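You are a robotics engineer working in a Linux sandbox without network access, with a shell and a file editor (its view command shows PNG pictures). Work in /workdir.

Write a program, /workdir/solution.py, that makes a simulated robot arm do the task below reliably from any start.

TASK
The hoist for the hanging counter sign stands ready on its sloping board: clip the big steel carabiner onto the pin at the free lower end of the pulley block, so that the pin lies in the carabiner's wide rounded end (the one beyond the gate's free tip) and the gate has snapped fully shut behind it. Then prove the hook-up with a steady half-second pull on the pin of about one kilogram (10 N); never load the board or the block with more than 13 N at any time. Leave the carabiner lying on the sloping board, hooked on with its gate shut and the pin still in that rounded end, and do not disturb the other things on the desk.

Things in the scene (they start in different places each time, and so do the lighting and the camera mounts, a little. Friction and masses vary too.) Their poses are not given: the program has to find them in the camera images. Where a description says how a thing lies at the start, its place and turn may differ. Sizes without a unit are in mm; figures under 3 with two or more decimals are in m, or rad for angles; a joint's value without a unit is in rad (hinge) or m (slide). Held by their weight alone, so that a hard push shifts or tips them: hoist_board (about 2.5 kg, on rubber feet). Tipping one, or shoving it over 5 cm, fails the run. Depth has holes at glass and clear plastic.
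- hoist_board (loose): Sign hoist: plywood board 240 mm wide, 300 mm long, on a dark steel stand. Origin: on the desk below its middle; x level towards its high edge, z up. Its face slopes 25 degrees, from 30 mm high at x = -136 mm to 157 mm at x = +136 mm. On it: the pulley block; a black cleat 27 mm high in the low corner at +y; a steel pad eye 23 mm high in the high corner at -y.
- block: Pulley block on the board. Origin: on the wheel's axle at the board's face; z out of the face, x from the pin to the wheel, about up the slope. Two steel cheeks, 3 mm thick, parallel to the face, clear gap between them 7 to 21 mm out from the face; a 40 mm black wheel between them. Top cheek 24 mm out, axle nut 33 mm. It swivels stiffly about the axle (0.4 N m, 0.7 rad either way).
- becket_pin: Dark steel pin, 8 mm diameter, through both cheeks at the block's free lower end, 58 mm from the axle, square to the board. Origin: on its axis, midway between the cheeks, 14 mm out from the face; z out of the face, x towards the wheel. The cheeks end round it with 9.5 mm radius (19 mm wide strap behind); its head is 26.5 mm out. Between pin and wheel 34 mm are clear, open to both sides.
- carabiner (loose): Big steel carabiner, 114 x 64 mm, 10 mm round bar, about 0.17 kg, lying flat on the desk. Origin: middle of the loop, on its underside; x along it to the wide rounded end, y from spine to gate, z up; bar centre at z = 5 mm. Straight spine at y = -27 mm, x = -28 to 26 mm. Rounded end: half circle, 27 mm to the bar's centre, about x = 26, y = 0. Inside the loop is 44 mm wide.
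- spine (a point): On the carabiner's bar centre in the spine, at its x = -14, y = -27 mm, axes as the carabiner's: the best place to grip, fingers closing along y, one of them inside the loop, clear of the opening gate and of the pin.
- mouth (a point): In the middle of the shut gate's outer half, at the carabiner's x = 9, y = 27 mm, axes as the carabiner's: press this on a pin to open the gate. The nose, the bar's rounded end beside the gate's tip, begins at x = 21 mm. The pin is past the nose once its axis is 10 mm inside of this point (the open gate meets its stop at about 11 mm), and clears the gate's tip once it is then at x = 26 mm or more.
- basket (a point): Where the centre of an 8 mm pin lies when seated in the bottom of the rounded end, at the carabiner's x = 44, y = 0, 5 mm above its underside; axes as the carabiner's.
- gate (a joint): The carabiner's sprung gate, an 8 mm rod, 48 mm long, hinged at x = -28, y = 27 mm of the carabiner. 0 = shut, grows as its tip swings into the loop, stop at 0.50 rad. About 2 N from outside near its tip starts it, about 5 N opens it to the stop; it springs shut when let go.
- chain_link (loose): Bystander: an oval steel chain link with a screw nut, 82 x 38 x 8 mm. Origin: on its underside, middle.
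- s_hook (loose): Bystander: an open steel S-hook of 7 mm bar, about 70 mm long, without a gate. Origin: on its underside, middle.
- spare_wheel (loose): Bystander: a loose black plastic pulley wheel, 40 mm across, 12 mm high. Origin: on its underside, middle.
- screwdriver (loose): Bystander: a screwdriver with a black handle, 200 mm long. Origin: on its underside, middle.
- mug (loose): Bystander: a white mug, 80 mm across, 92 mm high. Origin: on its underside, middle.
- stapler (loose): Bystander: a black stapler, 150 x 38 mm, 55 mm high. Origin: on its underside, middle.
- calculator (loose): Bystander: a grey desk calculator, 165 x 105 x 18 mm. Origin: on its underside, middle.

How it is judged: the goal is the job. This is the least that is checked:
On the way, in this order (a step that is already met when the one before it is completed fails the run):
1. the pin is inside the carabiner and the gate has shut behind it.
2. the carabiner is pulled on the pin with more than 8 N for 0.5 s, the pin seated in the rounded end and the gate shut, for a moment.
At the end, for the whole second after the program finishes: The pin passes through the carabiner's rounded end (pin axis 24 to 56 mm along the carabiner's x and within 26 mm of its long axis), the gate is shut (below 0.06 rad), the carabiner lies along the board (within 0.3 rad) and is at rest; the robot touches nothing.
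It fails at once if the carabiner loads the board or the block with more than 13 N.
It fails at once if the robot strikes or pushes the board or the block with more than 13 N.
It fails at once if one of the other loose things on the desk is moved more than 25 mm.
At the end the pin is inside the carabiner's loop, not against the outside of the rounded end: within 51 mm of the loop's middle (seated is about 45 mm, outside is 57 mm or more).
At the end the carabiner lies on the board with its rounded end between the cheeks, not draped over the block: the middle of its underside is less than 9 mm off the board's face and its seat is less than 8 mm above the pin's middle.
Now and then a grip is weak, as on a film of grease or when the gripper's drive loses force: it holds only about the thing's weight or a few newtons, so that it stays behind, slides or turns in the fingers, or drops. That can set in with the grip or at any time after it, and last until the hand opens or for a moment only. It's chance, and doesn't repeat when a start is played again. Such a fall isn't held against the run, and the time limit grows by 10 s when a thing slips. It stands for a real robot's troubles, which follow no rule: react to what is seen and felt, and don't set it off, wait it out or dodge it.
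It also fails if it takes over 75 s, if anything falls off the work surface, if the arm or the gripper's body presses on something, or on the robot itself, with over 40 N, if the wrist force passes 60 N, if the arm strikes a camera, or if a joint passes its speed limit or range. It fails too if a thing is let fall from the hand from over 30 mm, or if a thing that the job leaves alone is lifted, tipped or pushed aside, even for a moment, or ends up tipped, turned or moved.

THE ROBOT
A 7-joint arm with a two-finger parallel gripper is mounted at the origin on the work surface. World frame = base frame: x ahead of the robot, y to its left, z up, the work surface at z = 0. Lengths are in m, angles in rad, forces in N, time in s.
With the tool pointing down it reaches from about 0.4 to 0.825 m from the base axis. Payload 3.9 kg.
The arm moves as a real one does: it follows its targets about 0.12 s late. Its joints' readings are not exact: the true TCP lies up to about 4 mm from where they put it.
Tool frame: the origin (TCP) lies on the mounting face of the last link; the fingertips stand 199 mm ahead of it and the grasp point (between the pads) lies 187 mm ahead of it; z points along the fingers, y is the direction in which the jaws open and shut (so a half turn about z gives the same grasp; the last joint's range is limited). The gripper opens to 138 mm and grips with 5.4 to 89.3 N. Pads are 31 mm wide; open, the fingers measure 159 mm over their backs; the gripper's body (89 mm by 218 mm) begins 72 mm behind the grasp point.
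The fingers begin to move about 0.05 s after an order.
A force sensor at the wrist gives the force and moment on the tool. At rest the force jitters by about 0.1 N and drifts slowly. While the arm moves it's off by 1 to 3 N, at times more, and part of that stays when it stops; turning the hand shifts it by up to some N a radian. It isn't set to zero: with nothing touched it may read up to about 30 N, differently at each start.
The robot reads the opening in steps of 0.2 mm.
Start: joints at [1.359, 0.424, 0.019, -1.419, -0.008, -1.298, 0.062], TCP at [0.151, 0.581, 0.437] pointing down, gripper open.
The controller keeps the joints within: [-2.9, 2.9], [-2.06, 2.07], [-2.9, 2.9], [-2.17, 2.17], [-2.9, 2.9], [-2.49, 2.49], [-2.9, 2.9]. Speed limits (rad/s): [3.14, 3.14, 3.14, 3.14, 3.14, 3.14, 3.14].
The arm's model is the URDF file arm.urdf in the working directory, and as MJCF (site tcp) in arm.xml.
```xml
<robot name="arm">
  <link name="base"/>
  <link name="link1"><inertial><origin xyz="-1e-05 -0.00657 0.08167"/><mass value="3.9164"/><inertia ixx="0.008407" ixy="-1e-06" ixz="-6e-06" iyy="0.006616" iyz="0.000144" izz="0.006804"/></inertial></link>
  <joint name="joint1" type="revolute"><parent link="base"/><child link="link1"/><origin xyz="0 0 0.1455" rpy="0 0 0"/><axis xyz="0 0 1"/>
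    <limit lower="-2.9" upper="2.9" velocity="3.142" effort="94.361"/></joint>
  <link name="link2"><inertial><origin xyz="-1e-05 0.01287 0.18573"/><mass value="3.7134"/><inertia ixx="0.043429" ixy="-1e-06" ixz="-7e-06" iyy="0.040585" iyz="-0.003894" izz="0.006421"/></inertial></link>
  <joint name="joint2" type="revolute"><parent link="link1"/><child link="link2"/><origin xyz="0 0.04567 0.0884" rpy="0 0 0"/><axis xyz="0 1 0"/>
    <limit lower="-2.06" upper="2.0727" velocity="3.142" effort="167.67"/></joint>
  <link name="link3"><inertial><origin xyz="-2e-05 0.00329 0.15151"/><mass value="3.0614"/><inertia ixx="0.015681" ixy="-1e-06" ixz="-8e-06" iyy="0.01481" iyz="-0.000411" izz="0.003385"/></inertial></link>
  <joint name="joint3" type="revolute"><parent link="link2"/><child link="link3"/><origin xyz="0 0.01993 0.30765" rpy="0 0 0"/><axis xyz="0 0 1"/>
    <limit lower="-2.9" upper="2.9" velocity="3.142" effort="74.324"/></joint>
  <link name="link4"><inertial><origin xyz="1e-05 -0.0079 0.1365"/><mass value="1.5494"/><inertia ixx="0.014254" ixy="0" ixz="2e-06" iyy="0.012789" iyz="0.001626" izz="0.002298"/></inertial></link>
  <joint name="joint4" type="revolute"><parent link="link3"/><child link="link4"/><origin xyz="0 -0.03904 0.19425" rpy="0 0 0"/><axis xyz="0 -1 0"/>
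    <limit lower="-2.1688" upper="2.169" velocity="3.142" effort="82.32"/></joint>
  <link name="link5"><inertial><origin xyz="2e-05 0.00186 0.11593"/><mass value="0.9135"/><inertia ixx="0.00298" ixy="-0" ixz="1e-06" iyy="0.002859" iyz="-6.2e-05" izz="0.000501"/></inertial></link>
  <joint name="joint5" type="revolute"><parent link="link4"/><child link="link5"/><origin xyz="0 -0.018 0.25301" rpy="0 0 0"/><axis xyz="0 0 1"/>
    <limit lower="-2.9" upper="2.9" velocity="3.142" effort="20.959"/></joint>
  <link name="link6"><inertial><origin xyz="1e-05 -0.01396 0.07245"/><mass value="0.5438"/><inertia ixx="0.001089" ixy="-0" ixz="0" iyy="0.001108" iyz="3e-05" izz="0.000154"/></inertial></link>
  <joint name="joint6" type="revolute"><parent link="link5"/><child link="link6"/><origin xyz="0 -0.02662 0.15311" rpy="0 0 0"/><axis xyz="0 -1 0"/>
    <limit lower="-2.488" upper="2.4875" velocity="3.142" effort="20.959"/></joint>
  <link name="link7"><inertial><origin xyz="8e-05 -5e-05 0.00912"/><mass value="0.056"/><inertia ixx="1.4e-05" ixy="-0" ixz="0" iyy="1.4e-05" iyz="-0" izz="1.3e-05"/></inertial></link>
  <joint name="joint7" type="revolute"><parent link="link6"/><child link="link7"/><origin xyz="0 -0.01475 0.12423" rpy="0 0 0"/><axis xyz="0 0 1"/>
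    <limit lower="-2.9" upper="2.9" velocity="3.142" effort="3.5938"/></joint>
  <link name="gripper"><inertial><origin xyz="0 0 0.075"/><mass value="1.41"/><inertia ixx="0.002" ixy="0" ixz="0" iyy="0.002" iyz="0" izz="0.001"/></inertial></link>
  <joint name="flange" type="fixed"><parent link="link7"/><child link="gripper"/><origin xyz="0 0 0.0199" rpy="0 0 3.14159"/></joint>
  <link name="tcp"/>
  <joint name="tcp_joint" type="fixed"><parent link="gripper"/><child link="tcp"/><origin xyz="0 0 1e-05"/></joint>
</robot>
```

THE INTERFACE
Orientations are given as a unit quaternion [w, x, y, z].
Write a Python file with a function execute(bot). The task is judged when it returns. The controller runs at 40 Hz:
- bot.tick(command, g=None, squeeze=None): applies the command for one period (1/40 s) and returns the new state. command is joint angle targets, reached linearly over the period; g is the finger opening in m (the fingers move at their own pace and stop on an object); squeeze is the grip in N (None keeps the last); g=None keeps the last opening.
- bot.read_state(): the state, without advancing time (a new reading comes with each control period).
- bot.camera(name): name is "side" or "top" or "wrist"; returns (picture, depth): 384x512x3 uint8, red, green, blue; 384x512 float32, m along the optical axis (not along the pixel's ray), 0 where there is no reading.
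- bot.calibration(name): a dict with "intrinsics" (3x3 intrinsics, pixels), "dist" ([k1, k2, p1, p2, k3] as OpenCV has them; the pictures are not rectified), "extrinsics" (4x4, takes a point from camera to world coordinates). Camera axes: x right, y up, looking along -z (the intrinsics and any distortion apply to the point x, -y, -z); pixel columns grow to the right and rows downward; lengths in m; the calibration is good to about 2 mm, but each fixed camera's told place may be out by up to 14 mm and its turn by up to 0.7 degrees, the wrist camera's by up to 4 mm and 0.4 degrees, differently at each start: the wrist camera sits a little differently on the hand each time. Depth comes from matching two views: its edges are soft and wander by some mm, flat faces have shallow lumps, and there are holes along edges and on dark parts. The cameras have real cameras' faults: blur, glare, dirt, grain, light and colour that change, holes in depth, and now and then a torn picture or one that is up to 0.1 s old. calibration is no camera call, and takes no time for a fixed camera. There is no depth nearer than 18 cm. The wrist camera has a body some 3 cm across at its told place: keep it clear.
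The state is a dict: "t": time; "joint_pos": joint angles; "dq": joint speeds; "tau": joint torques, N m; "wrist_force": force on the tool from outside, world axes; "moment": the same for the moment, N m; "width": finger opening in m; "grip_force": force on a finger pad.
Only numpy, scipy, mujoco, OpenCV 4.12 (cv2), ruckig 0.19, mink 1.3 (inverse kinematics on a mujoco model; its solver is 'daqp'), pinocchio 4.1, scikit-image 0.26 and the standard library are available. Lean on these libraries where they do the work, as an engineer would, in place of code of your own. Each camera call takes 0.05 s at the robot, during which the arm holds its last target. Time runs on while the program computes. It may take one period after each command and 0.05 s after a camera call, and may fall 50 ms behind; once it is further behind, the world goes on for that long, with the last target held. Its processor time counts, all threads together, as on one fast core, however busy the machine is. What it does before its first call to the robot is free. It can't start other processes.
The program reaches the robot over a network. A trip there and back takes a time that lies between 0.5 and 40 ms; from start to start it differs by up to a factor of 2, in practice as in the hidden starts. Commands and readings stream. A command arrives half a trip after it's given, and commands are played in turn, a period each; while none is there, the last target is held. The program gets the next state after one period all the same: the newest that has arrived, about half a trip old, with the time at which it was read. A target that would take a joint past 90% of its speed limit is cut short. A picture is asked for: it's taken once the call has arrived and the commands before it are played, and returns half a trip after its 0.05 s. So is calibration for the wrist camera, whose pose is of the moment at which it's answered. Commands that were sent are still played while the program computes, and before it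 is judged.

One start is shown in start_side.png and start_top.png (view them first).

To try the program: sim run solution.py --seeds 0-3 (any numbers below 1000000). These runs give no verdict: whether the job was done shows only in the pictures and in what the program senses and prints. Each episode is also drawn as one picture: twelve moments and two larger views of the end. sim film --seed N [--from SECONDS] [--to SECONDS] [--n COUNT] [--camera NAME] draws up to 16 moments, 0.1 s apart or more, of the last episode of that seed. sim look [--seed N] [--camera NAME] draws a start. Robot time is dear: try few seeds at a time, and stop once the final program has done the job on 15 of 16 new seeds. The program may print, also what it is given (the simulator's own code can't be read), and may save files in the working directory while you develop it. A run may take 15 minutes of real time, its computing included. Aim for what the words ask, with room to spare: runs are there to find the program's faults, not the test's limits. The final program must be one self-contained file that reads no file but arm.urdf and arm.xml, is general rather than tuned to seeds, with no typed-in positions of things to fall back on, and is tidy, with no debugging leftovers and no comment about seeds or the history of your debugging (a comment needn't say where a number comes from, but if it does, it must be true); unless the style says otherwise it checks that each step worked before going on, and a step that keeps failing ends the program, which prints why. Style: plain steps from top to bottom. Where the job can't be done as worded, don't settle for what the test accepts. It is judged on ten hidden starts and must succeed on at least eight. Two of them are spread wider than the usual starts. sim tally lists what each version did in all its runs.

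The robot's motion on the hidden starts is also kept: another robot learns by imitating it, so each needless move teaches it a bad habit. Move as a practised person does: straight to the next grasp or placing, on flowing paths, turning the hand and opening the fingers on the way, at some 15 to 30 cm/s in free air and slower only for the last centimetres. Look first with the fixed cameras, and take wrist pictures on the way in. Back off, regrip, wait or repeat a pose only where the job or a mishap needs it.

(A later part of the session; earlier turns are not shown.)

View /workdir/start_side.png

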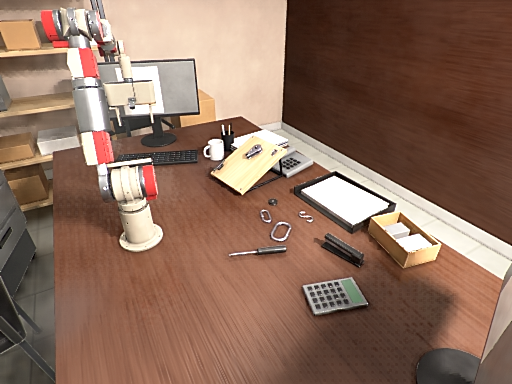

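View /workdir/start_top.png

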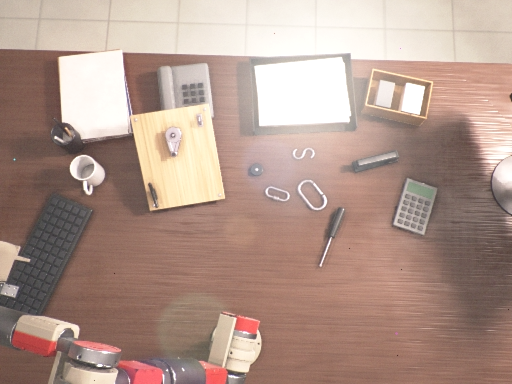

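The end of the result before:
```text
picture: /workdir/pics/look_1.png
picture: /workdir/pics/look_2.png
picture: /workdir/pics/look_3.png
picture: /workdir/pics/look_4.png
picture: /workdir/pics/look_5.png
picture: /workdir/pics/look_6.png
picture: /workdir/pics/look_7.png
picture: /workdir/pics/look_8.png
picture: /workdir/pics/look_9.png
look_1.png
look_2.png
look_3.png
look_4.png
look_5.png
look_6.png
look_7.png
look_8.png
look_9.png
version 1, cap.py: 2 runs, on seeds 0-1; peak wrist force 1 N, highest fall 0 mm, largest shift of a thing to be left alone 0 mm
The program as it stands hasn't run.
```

```bash
cd /workdir; python -c "
import cv2,numpy as np
I=[cv2.imread(f'pics/look_{s}.png') for s in range(1,10)]
print(I[0].shape)
I=[cv2.resize(i,(512,384)) for i in I]
cv2.imwrite('d/m.png',np.vstack([np.hstack(I[i:i+3]) for i in (0,3,6)]))"
```

View /workdir/d/m.png

```text
(384, 512, 3)
```

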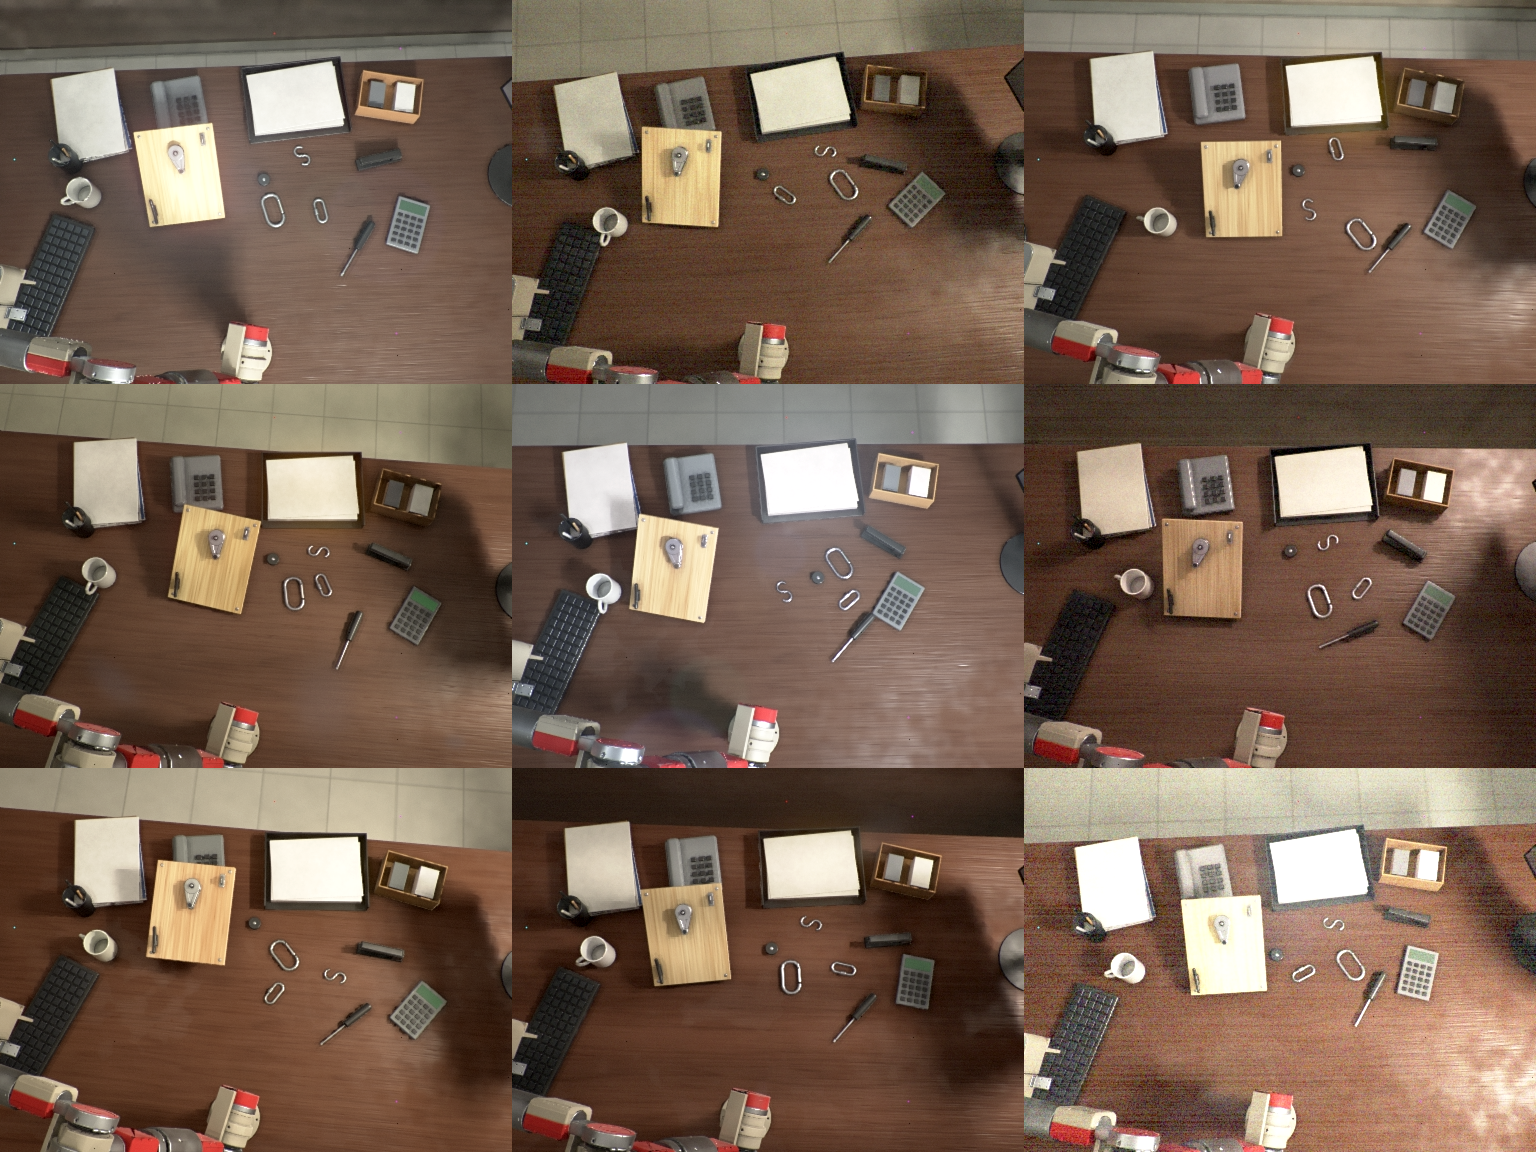

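```bash
cd /workdir; cat > a1.py <<'E'
import pickle,glob,numpy as np,cv2,mujoco
np.set_printoptions(precision=4,suppress=True)
m=mujoco.MjModel.from_xml_path('arm.xml');d=mujoco.MjData(m)
rows=[]
for f in glob.glob('d/cap_*.pkl'):
    o=pickle.load(open(f,'rb'))
    d.qpos[:]=o['s']['joint_pos'];mujoco.mj_kinematics(m,d)
    T=np.eye(4);T[:3,:3]=d.site_xmat[0].reshape(3,3);T[:3,3]=d.site_xpos[0]
    print(T,'\n',np.linalg.inv(T)@np.array(o['wrist'][2]['extrinsics']))
    im,D,c=o['top'];K=c['intrinsics'];E=c['extrinsics']
    v,u=np.mgrid[:384,:512]
    P=np.stack([(u-K[0,2])/K[0,0]*D,-(v-K[1,2])/K[1,1]*D,-D],-1)@E[:3,:3].T+E[:3,3]
    h=cv2.applyColorMap(np.clip((P[...,2]+.02)/.06*255,0,255).astype(np.uint8),cv2.COLORMAP_TURBO);h[D==0]=0
    h2=cv2.applyColorMap(np.clip((P[...,2]+.02)/.2*255,0,255).astype(np.uint8),cv2.COLORMAP_TURBO);h2[D==0]=0
    h[:,:235]=h2[:,:235]
    rows.append(np.hstack([cv2.resize(x[90:250,120:360],None,fx=3.2,fy=3.2,interpolation=cv2.INTER_CUBIC) for x in (im[...,::-1],h)]))
cv2.imwrite('d/m.png',np.vstack(rows))
E
python a1.py
```

View /workdir/d/m.png

```text
[[ 0.2444  0.9696 -0.009   0.1475]
 [ 0.9696 -0.2445 -0.0066  0.5839]
 [-0.0086 -0.0071 -0.9999  0.4307]
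 [ 0.      0.      0.      1.    ]] 
 [[ 0.0005  0.9617  0.2742  0.0818]
 [ 1.     -0.0008  0.0009  0.0111]
 [ 0.0011  0.2742 -0.9617  0.0198]
 [ 0.      0.      0.      1.    ]]
[[ 0.2444  0.9696 -0.009   0.1475]
 [ 0.9696 -0.2445 -0.0066  0.5839]
 [-0.0086 -0.0071 -0.9999  0.4307]
 [ 0.      0.      0.      1.    ]] 
 [[ 0.0005  0.9616  0.2743  0.0818]
 [ 1.     -0.0008  0.0009  0.0111]
 [ 0.0011  0.2743 -0.9616  0.0198]
 [ 0.      0.      0.      1.    ]]
```

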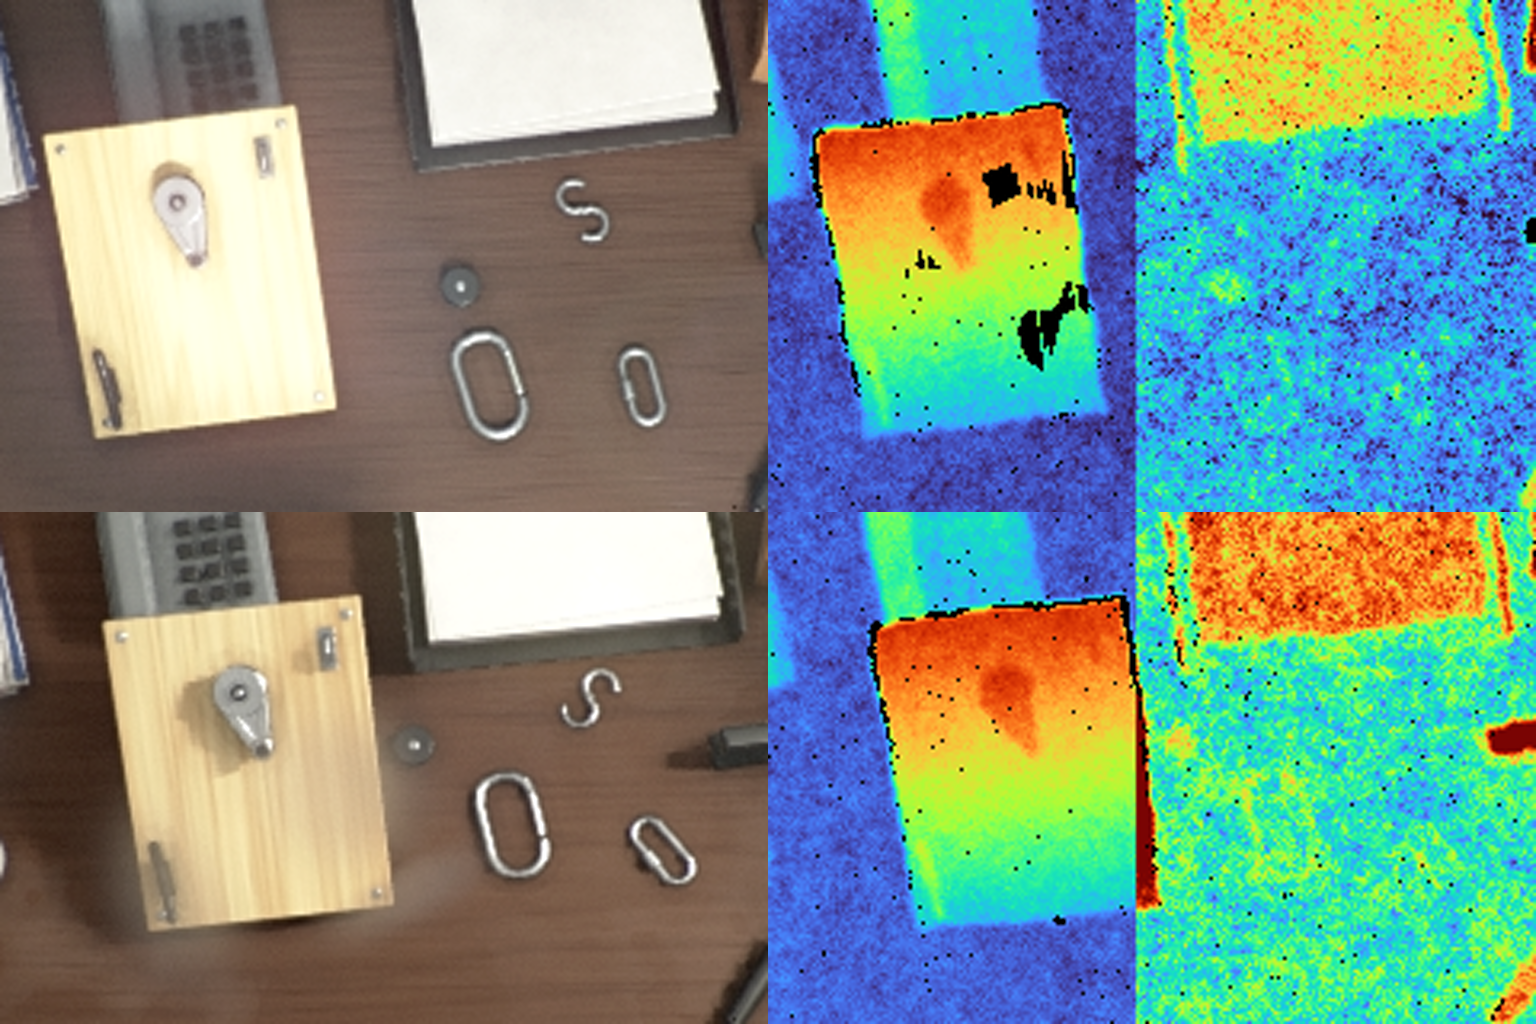

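```bash
cd /workdir; cat > p0_head.py <<'E'
"""Clip the carabiner onto the pulley block's pin, proof-load it and lay it on the board."""
import cv2
import mink
import mujoco
import numpy as np
from scipy import ndimage
from scipy.interpolate import BSpline
from scipy.optimize import least_squares
from scipy.spatial.transform import Rotation

cv2.setNumThreads(1)

DT = 1 / 40
TIP = 0.199                                   # fingertips ahead of the TCP
SLOPE = np.radians(25)
PIN_TO_AXLE = 0.058
PIN_HEIGHT = 0.014                            # middle of the gap between the cheeks, off the face
CHEEK_TOP = 0.024
BAR = 0.005                                   # radius of the carabiner's bar
# The carabiner frame used here lies in the plane of the bar's centre line.
SPINE = np.array([-0.014, -0.027, 0.0])


class Failed(Exception):
    """A step did not work and cannot be put right."""


# ---------------------------------------------------------------- geometry

def pose(p=(0, 0, 0), R=np.eye(3)):
    T = np.eye(4)
    T[:3, :3], T[:3, 3] = R, p
    return T


def rot(v):
    return Rotation.from_rotvec(v).as_matrix()


def turn(angle):
    return pose(R=rot([0, 0, angle]))


def inv(T):
    return pose(-T[:3, :3].T @ T[:3, 3], T[:3, :3].T)


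def apply(T, points):
    return np.asarray(points) @ T[:3, :3].T + T[:3, 3]


def unit(v):
    return v / np.linalg.norm(v, axis=-1, keepdims=True)


def wrap(angle):
    return (angle + np.pi) % (2 * np.pi) - np.pi


def heading(T):
    return np.arctan2(T[1, 0], T[0, 0])


def fit_plane(points, plane, tolerances):
    """Refine a plane (a pose with z as its normal) on the points that lie near it."""
    for tolerance in tolerances:
        near = points[np.abs(apply(inv(plane), points)[:, 2]) < tolerance]
        if len(near) < 50:
            return None
        middle = near.mean(0)
        z = np.linalg.eigh(np.cov((near - middle).T))[1][:, 0]
        z = z * np.sign(z @ plane[:3, 2])
        y = unit(np.cross(z, plane[:3, 0]))
        origin = plane[:3, 3] - z * (z @ (plane[:3, 3] - middle))
        plane = pose(origin, np.column_stack([np.cross(y, z), y, z]))
    return plane


# ---------------------------------------------------------------- pictures

class View:
    """One picture with its depth and calibration."""

    def __init__(self, bot, name):
        self.rgb, self.depth = bot.camera(name)
        calibration = bot.calibration(name)
        self.K = np.array(calibration["intrinsics"], float)
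        self.dist = np.array(calibration["dist"], float)
        self.pose = np.array(calibration["extrinsics"]) @ np.diag([1.0, -1, -1, 1])  # OpenCV axes

    def project(self, points):
        p = apply(inv(self.pose), points)
        x, y = p[..., 0] / p[..., 2], p[..., 1] / p[..., 2]
        k1, k2, p1, p2, k3 = self.dist
        r2 = np.minimum(x * x + y * y, 1.3)
        radial = 1 + r2 * (k1 + r2 * (k2 + r2 * k3))
        u = x * radial + 2 * p1 * x * y + p2 * (r2 + 2 * x * x)
        v = y * radial + 2 * p2 * x * y + p1 * (r2 + 2 * y * y)
        return np.stack([u * self.K[0, 0] + self.K[0, 2], v * self.K[1, 1] + self.K[1, 2]], -1)

    def cloud(self, step):
        """World points of every step-th pixel, NaN where there is no depth."""
        v, u = np.mgrid[0:self.depth.shape[0]:step, 0:self.depth.shape[1]:step]
        pixels = np.stack([u, v], -1).astype(np.float32)
        xy = cv2.undistortPoints(pixels.reshape(-1, 1, 2), self.K, self.dist).reshape(pixels.shape)
        depth = self.depth[::step, ::step, None]
        rays = np.concatenate([xy, np.ones_like(depth)], -1)
        return apply(self.pose, rays * np.where(depth > 0, depth, np.nan))

    def sample(self, image, points):
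        """Values of an image of this view at a 2-D array of world points."""
        pixels = self.project(points).astype(np.float32)
        return cv2.remap(image, pixels, None, cv2.INTER_LINEAR, borderMode=cv2.BORDER_REPLICATE)


def plane_grid(plane, x_range, y_range, cell):
    x, y = np.meshgrid(np.arange(*x_range, cell), np.arange(*y_range, cell))
    return apply(plane, np.stack([x, y, 0 * x], -1))

E
cat > p1_top.py <<'E'

def level_on_desk(view):
    """Take the tilt and height error out of a fixed camera's told pose."""
    points = view.cloud(4).reshape(-1, 3)
    points = points[(np.abs(points[:, 0] - 0.45) < 0.3) & (np.abs(points[:, 1]) < 0.6)]
    desk = fit_plane(points, pose([*view.pose[:2, 3], 0]), (0.035, 0.015, 0.010))
    if desk is None:
        raise Failed("the desk is not visible")
    view.pose = pose([*view.pose[:2, 3], 0]) @ inv(desk) @ view.pose


def find_board(view):
    """The board's face from depth: origin in its middle, x up the slope, z out of it."""
    cloud = view.cloud(2)
    valid = np.isfinite(cloud[..., 2])
    weight = cv2.GaussianBlur(valid.astype(float), (0, 0), 2)
    smooth = cv2.GaussianBlur(np.nan_to_num(cloud), (0, 0), 2) / (weight[..., None] + 1e-9)
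    normals = unit(np.cross(np.gradient(smooth, axis=0), np.gradient(smooth, axis=1)) + 1e-12)
    sloping = (valid & (np.abs(np.arccos(normals[..., 2]) - SLOPE) < 0.2)
               & (np.abs(smooth[..., 2] - 0.095) < 0.06)
               & (np.abs(np.hypot(smooth[..., 0], smooth[..., 1]) - 0.62) < 0.35))
    labels, count = ndimage.label(ndimage.binary_opening(sloping, iterations=2))
    if count == 0:
        return None
    patch = labels == 1 + np.argmax(np.bincount(labels.ravel())[1:])
    normal = normals[patch].mean(0)
    face = pose(cloud[patch].mean(0), rot([0, 0, np.arctan2(-normal[1], -normal[0])]) @ rot([0, -SLOPE, 0]))
    close = np.linalg.norm(cloud - face[:3, 3], axis=-1) < 0.16
    face = fit_plane(cloud[close], face, (0.02, 0.01, 0.008))
    if face is None or abs(np.arccos(face[2, 2]) - SLOPE) > 0.08:
        return None
    local = apply(inv(face), cloud)
    labels, _ = ndimage.label(ndimage.binary_opening((np.abs(local[..., 2]) < 0.012) & (cloud[..., 2] > 0.02)))
    on_face = labels == 1 + np.argmax(np.bincount(labels[patch], minlength=2)[1:])
    middle, size, angle = cv2.minAreaRect(local[on_face][:, :2].astype(np.float32))
    if min(size) < 0.18:
        return None
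    return face @ pose([*middle, 0]) @ turn(wrap(4 * np.radians(angle)) / 4)


def find_block(view, face, step):
    """Rough pin frame (on the face, x towards the wheel) from the largest bump on the board."""
    local = apply(inv(face), view.cloud(step))
    raised = ((np.abs(local[..., 2] - 0.026) < 0.014)
              & (np.abs(local[..., 0]) < 0.14) & (np.abs(local[..., 1]) < 0.105))
    labels, count = ndimage.label(ndimage.binary_opening(ndimage.binary_closing(raised)))
    if count == 0:
        return None
    xy = local[raised & (labels == 1 + np.argmax(np.bincount(labels.ravel())[1:]))][:, :2]
    if len(xy) < 100:
        return None
    axis = np.linalg.eigh(np.cov(xy.T))[1][:, 1]
    axis = axis * np.sign(axis[0])
    return face @ pose([*(xy.mean(0) - 0.043 * axis), 0]) @ turn(np.arctan2(axis[1], axis[0]))

E
cat > p3_arm.py <<'E'

# ---------------------------------------------------------------- the arm

DOWN = np.diag([1.0, -1, -1])


def hand_pose(h):
    """Pose of the hand frame from (position, tilt about x and y, unwrapped heading)."""
    return pose(h[:3], rot([h[3], h[4], 0]) @ rot([0, 0, h[5]]))


def hand_coordinates(T, near):
    """Inverse of hand_pose, with the heading nearest to the given one."""
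    axis = np.cross([0, 0, 1], T[:3, 2])
    tilt = axis / np.sinc(np.arccos(min(T[2, 2], 1.0)) / np.pi)
    return np.r_[T[:3, 3], tilt[:2], near + wrap(heading(rot(-tilt) @ T[:3, :3]) - near)]


def bearing(p):
    return np.arctan2(p[1], p[0])


class Arm:
    """Moves the hand frame: origin between the fingertips, z up the fingers, x to the camera's side."""

    TCP_IN_HAND = pose([0, 0, TIP], DOWN)

    def __init__(self, bot):
        model = mujoco.MjModel.from_xml_path("arm.xml")
        self.config = mink.Configuration(model)
        self.reach = mink.FrameTask("tcp", "site", position_cost=100.0, orientation_cost=30.0)
        self.posture = mink.PostureTask(model, cost=0.1)
        self.limits = [mink.ConfigurationLimit(model, min_distance_from_limits=0.04)]
        self.bot = bot
        self.state = bot.read_state()
        self.q = np.array(self.state["joint_pos"])
        self.h = hand_coordinates(self.measured(), self.q[0] - self.q[6])

    def forward(self, q):
        self.config.update(q)
        return self.config.get_transform_frame_to_world("tcp", "site").as_matrix() @ inv(self.TCP_IN_HAND)

    def measured(self):
        return self.forward(np.array(self.state["joint_pos"]))

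    def target(self):
        return hand_pose(self.h)

    def solve(self, T, q, posture, rounds):
        self.config.update(q)
        self.reach.set_target(mink.SE3.from_matrix(T @ self.TCP_IN_HAND))
        self.posture.set_target(posture)
        for _ in range(rounds):
            step = mink.solve_ik(self.config, [self.reach, self.posture], 1.0, "daqp", 1e-3, limits=self.limits)
            self.config.integrate_inplace(step, min(1.0, 0.4 / (np.abs(step).max() + 1e-9)))
        return self.config.q.copy()

    def joints_for(self, h):
        """Elbow-up joints for a hand pose; the elbow swings out only if the last joint needs it."""
        T = hand_pose(h)
        base = bearing(apply(T, [0, 0, TIP + 0.14]))
        twist = base - h[5]
        for swing in np.sign(twist) * np.arange(0, 1.3, 0.15):
            guess = np.array([base + SW * swing, 0.45, -SW * swing * 1.3, -1.6, 0, -1.1, np.clip(twist, -2.6, 2.6)])
            q = self.solve(T, guess, guess, 10)
            if abs(q[6]) < 2.75 and np.abs(self.forward(q) - T).max() < 1e-3:
                return q
        return None

    def tick(self, h=None, posture=None, **grip):
        if h is not None:
            self.h = np.array(h)
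            self.q = self.solve(hand_pose(h), self.q, self.q if posture is None else posture, 2)
        self.state = self.bot.tick(self.q, **grip)

    def hold(self, seconds, **grip):
        """Stay put; returns the mean wrist force."""
        forces = []
        for _ in range(round(seconds / DT)):
            self.tick(**grip)
            forces.append(self.state["wrist_force"])
        return np.mean(forces, 0)

    def glide(self, poses, speed=0.28, spin=1.5, accel=0.7, end_heading=None, watch=None, **grip):
        """One flowing move to the last pose, rounding off the corners at the others.

        Stops early, returning False, if watch() returns true."""
        knots = [self.h]
        for T in poses:
            knots.append(T if T.ndim == 1 else hand_coordinates(T, knots[-1][5]))
        degree = min(3, len(knots) - 1)
        path = BSpline(np.r_[[0] * degree, np.linspace(0, 1, len(knots) - degree + 1), [1] * degree], knots, degree)
        s = np.linspace(0, 1, 200)
        steps = np.diff(path(s), axis=0) / np.repeat([speed, spin], 3)
        clock = np.r_[0, np.cumsum(np.sum(np.sum(steps.reshape(-1, 2, 3) ** 2, 2) ** 2, 1) ** 0.25 + 1e-9)]
        ramp = np.hanning(max(10, round(1.5 * speed / accel / DT)) + 2)[1:-1]
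        pace = np.convolve(np.ones(int(clock[-1] / DT) + 1), ramp)
        first, last = self.q, self.joints_for(knots[-1])
        if last is None:
            raise Failed("a pose is out of the arm's reach")
        for done in np.cumsum(pace) / pace.sum():
            self.tick(path(np.interp(done * clock[-1], clock, s)), first + done * (last - first), **grip)
            if watch and watch():
                return False
        return True

E
cat > t_ik.py <<'E'
exec(open('p0_head.py').read());exec(open('p1_top.py').read());exec(open('p3_arm.py').read())
import pickle,glob,time
np.set_printoptions(precision=3,suppress=True)
class B:
    def __init__(s,o): s.o=o
    def read_state(s): return s.o['s']
    def camera(s,n): return s.o[n][:2]
    def calibration(s,n): return s.o[n][2]
for f in glob.glob('d/cap*'):
    b=B(pickle.load(open(f,'rb')));v=View(b,'top');t=time.time();level_on_desk(v);F=find_board(v);P=find_block(v,F,1);print(F,P,time.time()-t,heading(F),heading(P))
a=Arm(b)
for SW in (1,-1):
  for y in (-2.8,-3.1,-3.3,-3.5,-3.7,-4):
    t=time.time();print(SW,y,a.joints_for(np.array([.5,-.15,0,0,0,y])),time.time()-t)
for r in (.35,.4,.45,.7,.8):
  for z in (0,.1,.2): print(r,z,a.joints_for(np.array([r,0,z,0,0,0])))
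for r in (.5,.55,.6): print(a.joints_for(np.array([r,0.1,.09,0,-SLOPE,0])))
E
python t_ik.py
```

```text
[[ 0.902 -0.09  -0.422  0.525]
 [ 0.084  0.996 -0.034  0.208]
 [ 0.423 -0.005  0.906  0.092]
 [ 0.     0.     0.     1.   ]] [[ 0.879 -0.221 -0.422  0.54 ]
 [ 0.228  0.973 -0.034  0.201]
 [ 0.418 -0.066  0.906  0.099]
 [ 0.     0.     0.     1.   ]] 0.04492449760437012 0.09270948226312971 0.2538332115443067
[[ 0.905 -0.095 -0.415  0.551]
 [ 0.087  0.995 -0.038  0.12 ]
 [ 0.417 -0.002  0.909  0.091]
 [ 0.     0.     0.     1.   ]] [[ 0.863 -0.289 -0.415  0.573]
 [ 0.301  0.953 -0.038  0.109]
 [ 0.406 -0.092  0.909  0.101]
 [ 0.     0.     0.     1.   ]] 0.033365488052368164 0.09606881884096302 0.33622239589931274
1 -2.8 [-0.21   0.563 -0.026 -1.899  0.022 -0.68   2.551] 0.0009670257568359375
1 -3.1 [-0.094  0.597 -0.187 -1.864  0.164 -0.696  2.724] 0.0012295246124267578
1 -3.3 [ 0.067  0.669 -0.428 -1.814  0.391 -0.743  2.729] 0.002257108688354492
1 -3.5 [ 0.232  0.797 -0.718 -1.761  0.677 -0.849  2.695] 0.003819704055786133
1 -3.7 None 0.004779338836669922
1 -4 None 0.004756927490234375
-1 -2.8 [-0.21   0.563 -0.026 -1.899  0.022 -0.68   2.551] 0.0005662441253662109
-1 -3.1 None 0.00487208366394043
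-1 -3.3 None 0.0048215389251708984
-1 -3.5 None 0.004856586456298828
-1 -3.7 None 0.0047931671142578125
-1 -4 None 0.004763364791870117
0.35 0 [ 0.86   1.103 -1.342 -2.129  1.264 -1.148 -1.148]
0.35 0.1 [ 0.722  0.299 -0.724 -2.129  0.274 -0.805 -0.172]
0.35 0.2 [ 0.106 -0.017 -0.012 -2.081 -0.    -1.077  0.094]
0.4 0 [ 0.413  0.509 -0.426 -2.129  0.379 -0.576 -0.287]
0.4 0.1 [ 0.118  0.219 -0.041 -2.117  0.012 -0.806  0.069]
0.4 0.2 [ 0.1    0.083 -0.019 -1.978  0.002 -1.081  0.08 ]
0.45 0 [ 0.109  0.474 -0.046 -2.083  0.038 -0.585  0.036]
0.45 0.1 [ 0.101  0.301 -0.034 -2.     0.014 -0.841  0.059]
0.45 0.2 [ 0.088  0.177 -0.018 -1.866  0.004 -1.098  0.069]
0.7 0 [ 0.025  0.814  0.039 -1.372 -0.034 -0.957  0.071]
0.7 0.1 [ 0.019  0.71   0.05  -1.293 -0.036 -1.14   0.072]
0.7 0.2 [ 0.011  0.639  0.067 -1.16  -0.041 -1.344  0.074]
0.8 0 [ 0.     0.996  0.095 -0.981 -0.087 -1.168  0.086]
0.8 0.1 [-0.004  0.916  0.112 -0.885 -0.091 -1.344  0.085]
0.8 0.2 [-0.007  0.879  0.143 -0.708 -0.11  -1.56   0.086]
[ 0.897  0.412 -0.658 -2.129  0.403 -0.281 -0.032]
[ 0.567  0.374 -0.302 -2.099 -0.073 -0.267  0.374]
[ 0.47   0.432 -0.235 -1.985 -0.059 -0.314  0.329]
```

```bash
cd /workdir; python - <<'E'
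s=open('p3_arm.py').read()
a=s.index('    def solve(');b=s.index('    def hold(')
s=s[:a]+'''    def solve(self, T, q, swing, rounds):
        self.config.update(q)
        self.reach.set_target(mink.SE3.from_matrix(T @ self.TCP_IN_HAND))
        self.elbow.set_target(np.full(7, swing))
        for _ in range(rounds):
            step = mink.solve_ik(self.config, [self.reach, self.elbow], 1.0, "daqp", 1e-2, limits=self.limits)
            self.config.integrate_inplace(step, min(1.0, 0.3 / (np.abs(step).max() + 1e-9)))
        return self.config.q.copy()

    def reaches(self, h, swing):
        T = hand_pose(h)
        base = bearing(apply(T, [0, 0, TIP + 0.14]))
        guess = [base - 0.8 * swing, 0.5, swing, -1.8, -0.6 * swing, -0.8, np.clip(base - h[5], -2.6, 2.6)]
        q = self.solve(T, np.array(guess), swing, 12)
        return np.all(np.abs(q) < self.COMFORT) and q[5] < -0.15 and np.abs(self.forward(q) - T).max() < 1e-3

    def swing_for(self, path):
        """The least swing of the elbow (joint 3) with which all these hand coordinates are in easy reach."""
        for swing in sorted(np.arange(-1.6, 0.9, 0.1), key=lambda s: abs(s + 0.01)):
            if all(self.reaches(h, swing) for h in path):
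                return swing
        return None

    def tick(self, h=None, **grip):
        if h is not None:
            self.h = np.array(h)
            self.q = self.solve(hand_pose(h), self.q, self.swing, 2)
        self.state = self.bot.tick(self.q, **grip)

'''+s[b:]
s=s.replace("self.posture = mink.PostureTask(model, cost=0.1)","self.elbow = mink.PostureTask(model, cost=[0, 0, 0.5, 0, 0, 0, 0])")
s=s.replace('''DOWN)

    def __init__''','''DOWN)
    COMFORT = np.array([2.7, 1.9, 2.7, 2.11, 2.7, 2.3, 2.78])

    def __init__''')
s=s.replace("0.04)]","0.025)]")
s=s.replace("        self.h = hand_coordinates(self.m","        self.swing = self.q[2]\n        self.h = hand_coordinates(self.m")
s=s.replace("end_heading=None","swing=None")
a=s.index('        first, last =');b=s.index('            if watch and')
s=s[:a]+'''        swings = [self.swing, self.swing if swing is None else swing]
        for done in np.cumsum(pace) / pace.sum():
            self.swing = np.interp(done, [0, 1], swings)
            self.tick(path(np.interp(done * clock[-1], clock, s)), **grip)
'''+s[b:]
open('p3_arm.py','w').write(s)
E
cat > x1.py <<'E'
import pickle
def execute(bot):
    arm=Arm(bot);v=View(bot,'top');tag=int(v.pose[0,3]*1e6);level_on_desk(v);F=find_board(v);P=find_block(v,F,1)
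    out={'top':v,'F':F,'P':P}
    def snap(n):
        arm.hold(.3);w=View(bot,'wrist');w.hand=arm.measured();w.target=arm.target();out[n]=w
        print(n,(w.hand-w.target)[:3,3].round(4),arm.state['wrist_force'].round(2),arm.q.round(2))
    snap('start')
    px={150915:(120+512/3.2,90+314/3.2),123515:(120+490/3.2,90+385/3.2)}[tag]
    r=v.pose[:3,:3]@np.linalg.inv(v.K)@[*px,1];c=v.pose[:3,3]-r*(v.pose[2,3]-.005)/r[2]
    H=P@pose([-.04,0,.06])@turn(-1.2)@pose([-.009,-.027,0])@pose(SPINE)
    h=hand_coordinates(H,0)
    arm.glide([np.array([.4,.4,.24,0,0,0]),h],swing=arm.swing_for([h]),g=0.01);snap('block')
    h=np.r_[c[:2],.1,0,0,-2.95]+[0,.027,0,0,0,0]
    arm.glide([arm.h+[0,-.1,.08,0,0,-.5],h],swing=arm.swing_for([h]),g=.04);snap('car')
    arm.glide([h-[0,0,.08,0,0,0]]);snap('car2')
    pickle.dump({k:(x.__dict__ if isinstance(x,View) else x) for k,x in out.items()},open(f'd/x1_{tag}.pkl','wb'))
E
cat p0_head.py p1_top.py p3_arm.py x1.py > run.py; sim run run.py --seeds 0-1
python -c "
import pickle,glob,cv2,numpy as np
R=[]
for f in glob.glob('d/x1*'):
    o=pickle.load(open(f,'rb'));R.append(np.hstack([o[k]['rgb'][...,::-1] for k in ('block','car','car2')]))
R.append(np.hstack([cv2.applyColorMap(np.clip((o[k]['depth']-.15)/.2*255,0,255).astype('u1'),cv2.COLORMAP_TURBO) for k in ('block','car','car2')]))
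cv2.imwrite('d/m.png',np.vstack(R))"
```

View /workdir/d/m.png

```text
seed 0: ran (8.81 s, 0.06 s of it while the program computed)
  peaks (forces smoothed over 0.04 s; joint_speed as a share of its limit): {'wrist_N': 3.89, 'joint_speed': 0.72}
  printed:
    start [-0.0004  0.0009 -0.0016] [  5.24  11.   -18.99] [ 1.36  0.43  0.03 -1.42 -0.   -1.3   0.06]
    block [0.0003 0.0002 0.0005] [  6.75   7.38 -18.36] [ 1.16  0.68 -1.3  -2.1   1.21 -0.69 -0.03]
    car [-0.0013  0.0003 -0.0005] [  3.21   8.45 -18.73] [-0.06  0.43 -0.1  -1.81  0.05 -0.91  2.76]
    car2 [ 0.0006 -0.0003  0.0005] [  3.13   8.58 -18.96] [-0.07  0.54 -0.1  -1.88  0.08 -0.73  2.74]
seed 1: ran (8.46 s, 0.06 s of it while the program computed)
  peaks (forces smoothed over 0.04 s; joint_speed as a share of its limit): {'wrist_N': 2.56, 'joint_speed': 0.79}
  printed:
    start [-0.0004  0.0009 -0.0016] [  1.82 -10.02  -5.12] [ 1.36  0.43  0.03 -1.42 -0.   -1.3   0.06]
    block [0.0005 0.0009 0.0004] [-0.81 -9.25 -5.63] [ 1.51  0.71 -1.3  -2.11  1.09 -0.6   0.54]
    car [-0.001  -0.0002 -0.0003] [ 1.57 -7.92 -5.19] [ 0.28  0.34 -0.4  -1.99  0.18 -0.84  2.73]
    car2 [ 0.0007 -0.0005  0.0004] [ 1.64 -7.97 -5.14] [ 0.26  0.49 -0.4  -2.06  0.31 -0.65  2.61]
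seed 0 drawn, picture: /workdir/pics/film_4_0.png
seed 1 drawn, picture: /workdir/pics/film_4_1.png
2 run
```

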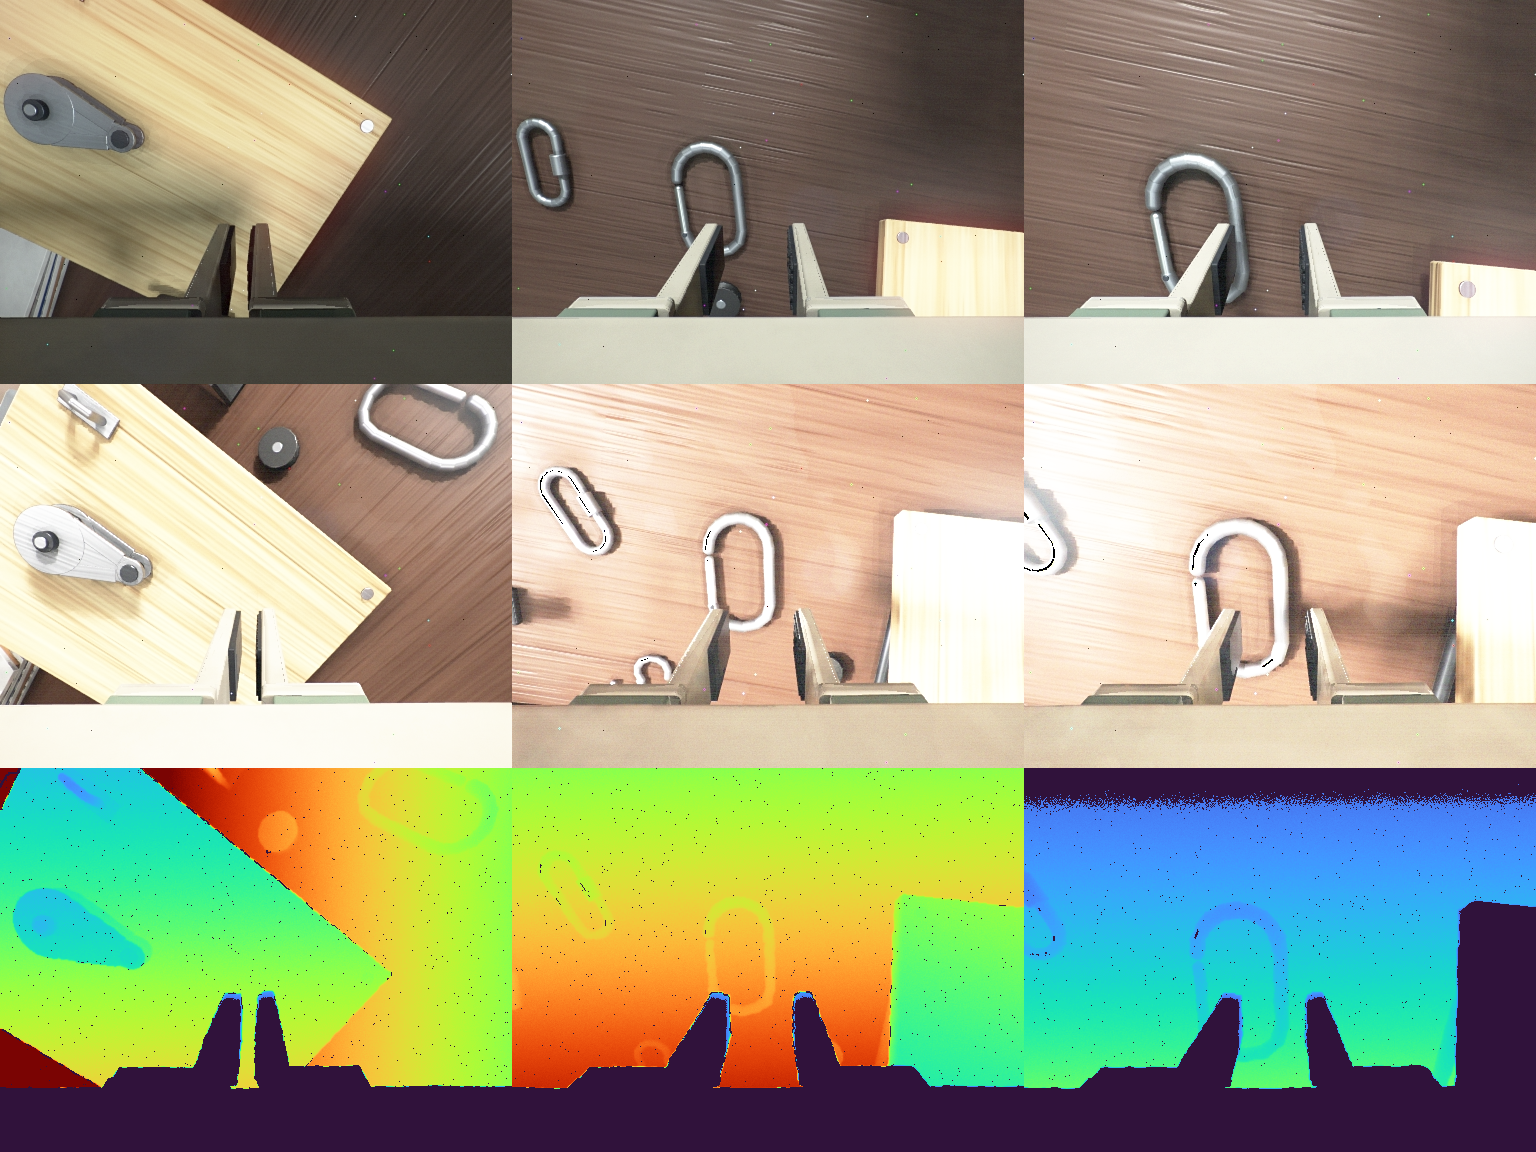

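View /workdir/pics/film_4_1.png

```bash
cd /workdir; cat > lib.py <<'E'
import glob,pickle,time
for f in sorted(glob.glob('p[0-9]_*.py')): exec(open(f).read())
np.set_printoptions(precision=4,suppress=True,linewidth=160)
def V(d):
    v=View.__new__(View);v.__dict__.update(d);return v
def cm(z,a,b):
    o=cv2.applyColorMap(np.clip((np.nan_to_num(z)-a)/(b-a)*255,0,255).astype('u1'),cv2.COLORMAP_TURBO);o[~np.isfinite(z)]=0;return o
E
cat > a2.py <<'E'
from lib import *
R=[]
for f in glob.glob('d/x1*'):
    o=pickle.load(open(f,'rb'));r=[]
    for k in ('start','car','car2'):
        v=V(o[k]);c=v.cloud(1);D=fit_plane(c.reshape(-1,3),pose([*v.hand[:2,3],0]),(.015,.004,.002));print(k,D[2,3],D[:3,2])
        if k!='start': r.append(cv2.resize(cm(apply(inv(D),c)[110:310,100:300,2],-.003,.012),None,fx=2,fy=2,interpolation=0))
    l=apply(inv(v.hand),c);m=(np.abs(l[...,0])<.03)&(np.abs(l[...,1])<.04)&(l[...,2]>-.006)
    for s in (1,-1): print(np.percentile(l[m&(l[...,1]*s>0)],[2,50,98],axis=0).T.round(4).tolist())
    v=V(o['block']);c=v.cloud(1);F=fit_plane(c.reshape(-1,3),o['F'],(.015,.004,.002));print(np.degrees(np.arccos(F[2,2])),(inv(o['F'])@F)[:3,2:].T)
    P=find_block(v,F,2);print(inv(o['P'])@P)
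    r.append(cv2.resize(cm(apply(inv(F),c)[30:230,:200,2],-.003,.035),None,fx=2,fy=2,interpolation=0))
    r.append(v.sample(v.rgb,plane_grid(P@pose([0,0,.024]),(-.015,.08499),(-.05,.04999),.00025))[...,::-1])
    R.append(np.hstack(r))
cv2.imwrite('d/m.png',np.vstack(R))
E
python a2.py
```

View /workdir/d/m.png

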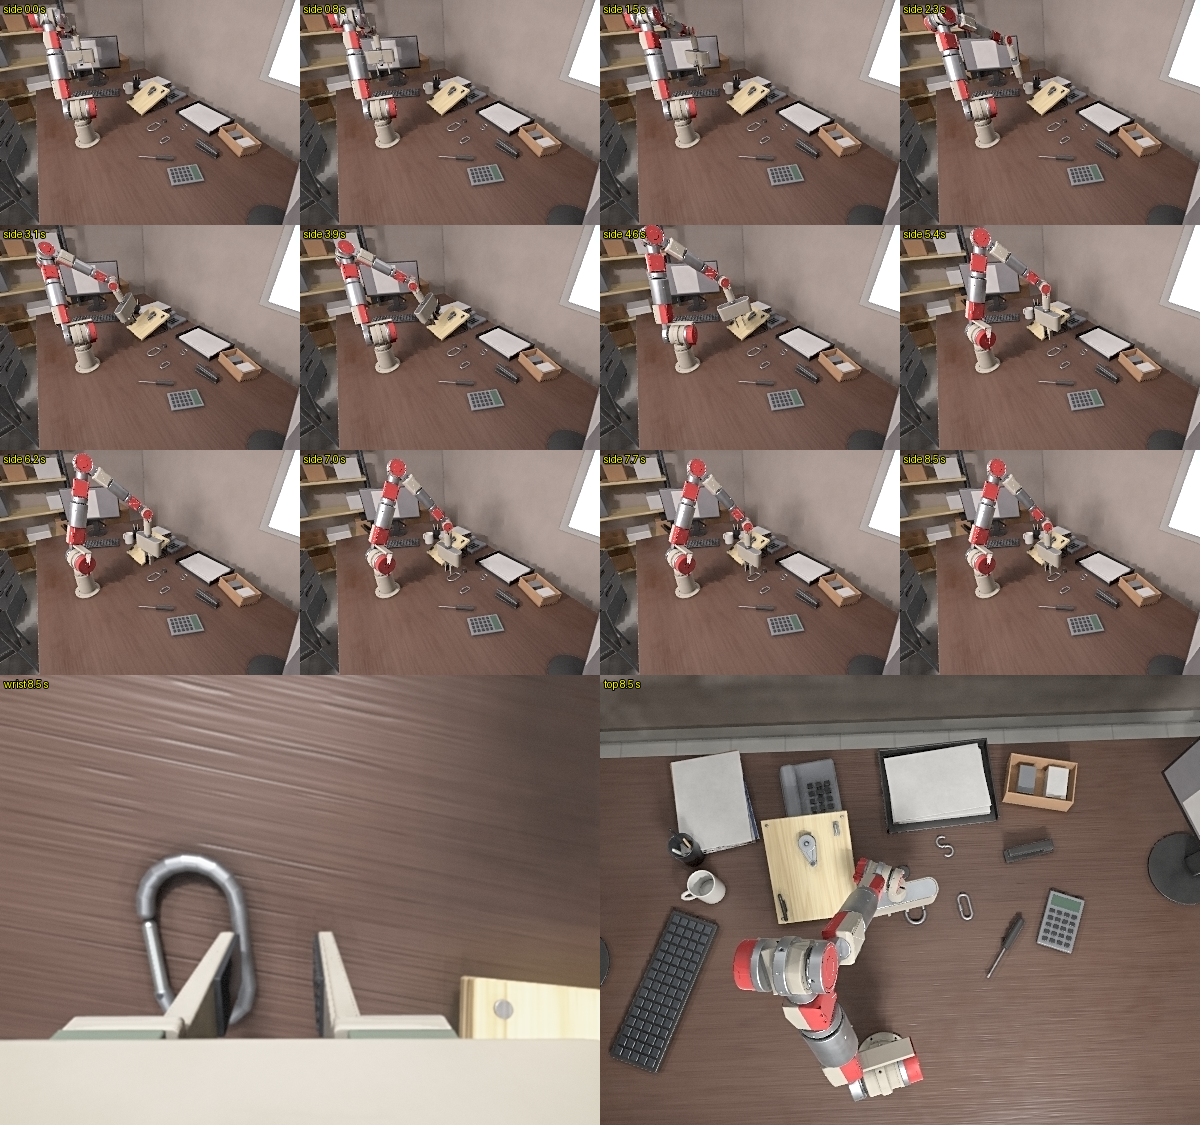

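```text
start -0.004071660890501393 [0.0054 0.0083 1.    ]
car -0.002415937879497472 [0.0047 0.002  1.    ]
car2 -0.002129196644071748 [0.0043 0.0015 1.    ]
[[-0.0229, 0.0025, 0.0126], [0.0212, 0.0219, 0.0345], [-0.0042, 0.0077, 0.0182]]
[[-0.0258, 0.0098, 0.0129], [-0.0378, -0.0216, -0.0179], [-0.0054, 0.0064, 0.0165]]
24.85480278882903 [[ 0.0034 -0.0034  1.    ]
 [-0.0001  0.     -0.005 ]]
[[ 0.9999 -0.0131  0.0029  0.0073]
 [ 0.0131  0.9999 -0.0039 -0.0212]
 [-0.0028  0.0039  1.     -0.0052]
 [ 0.      0.      0.      1.    ]]
start -0.0006335186252232096 [0.0094 0.0069 0.9999]
car -0.00032861956357398413 [0.0045 0.0049 1.    ]
car2 -0.0006125034097591664 [0.0044 0.0045 1.    ]
[[-0.0258, 0.0024, 0.0125], [0.0172, 0.0182, 0.0349], [-0.0051, 0.0082, 0.017]]
[[-0.0234, 0.0084, 0.0127], [-0.039, -0.0245, -0.0219], [-0.0044, 0.0075, 0.0174]]
25.235945523706484 [[-0.007  -0.0045  1.    ]
 [-0.0001 -0.0001  0.0064]]
[[ 0.9991  0.042  -0.008  -0.012 ]
 [-0.0421  0.9991 -0.0022  0.0071]
 [ 0.0079  0.0026  1.      0.0064]
 [ 0.      0.      0.      1.    ]]
```

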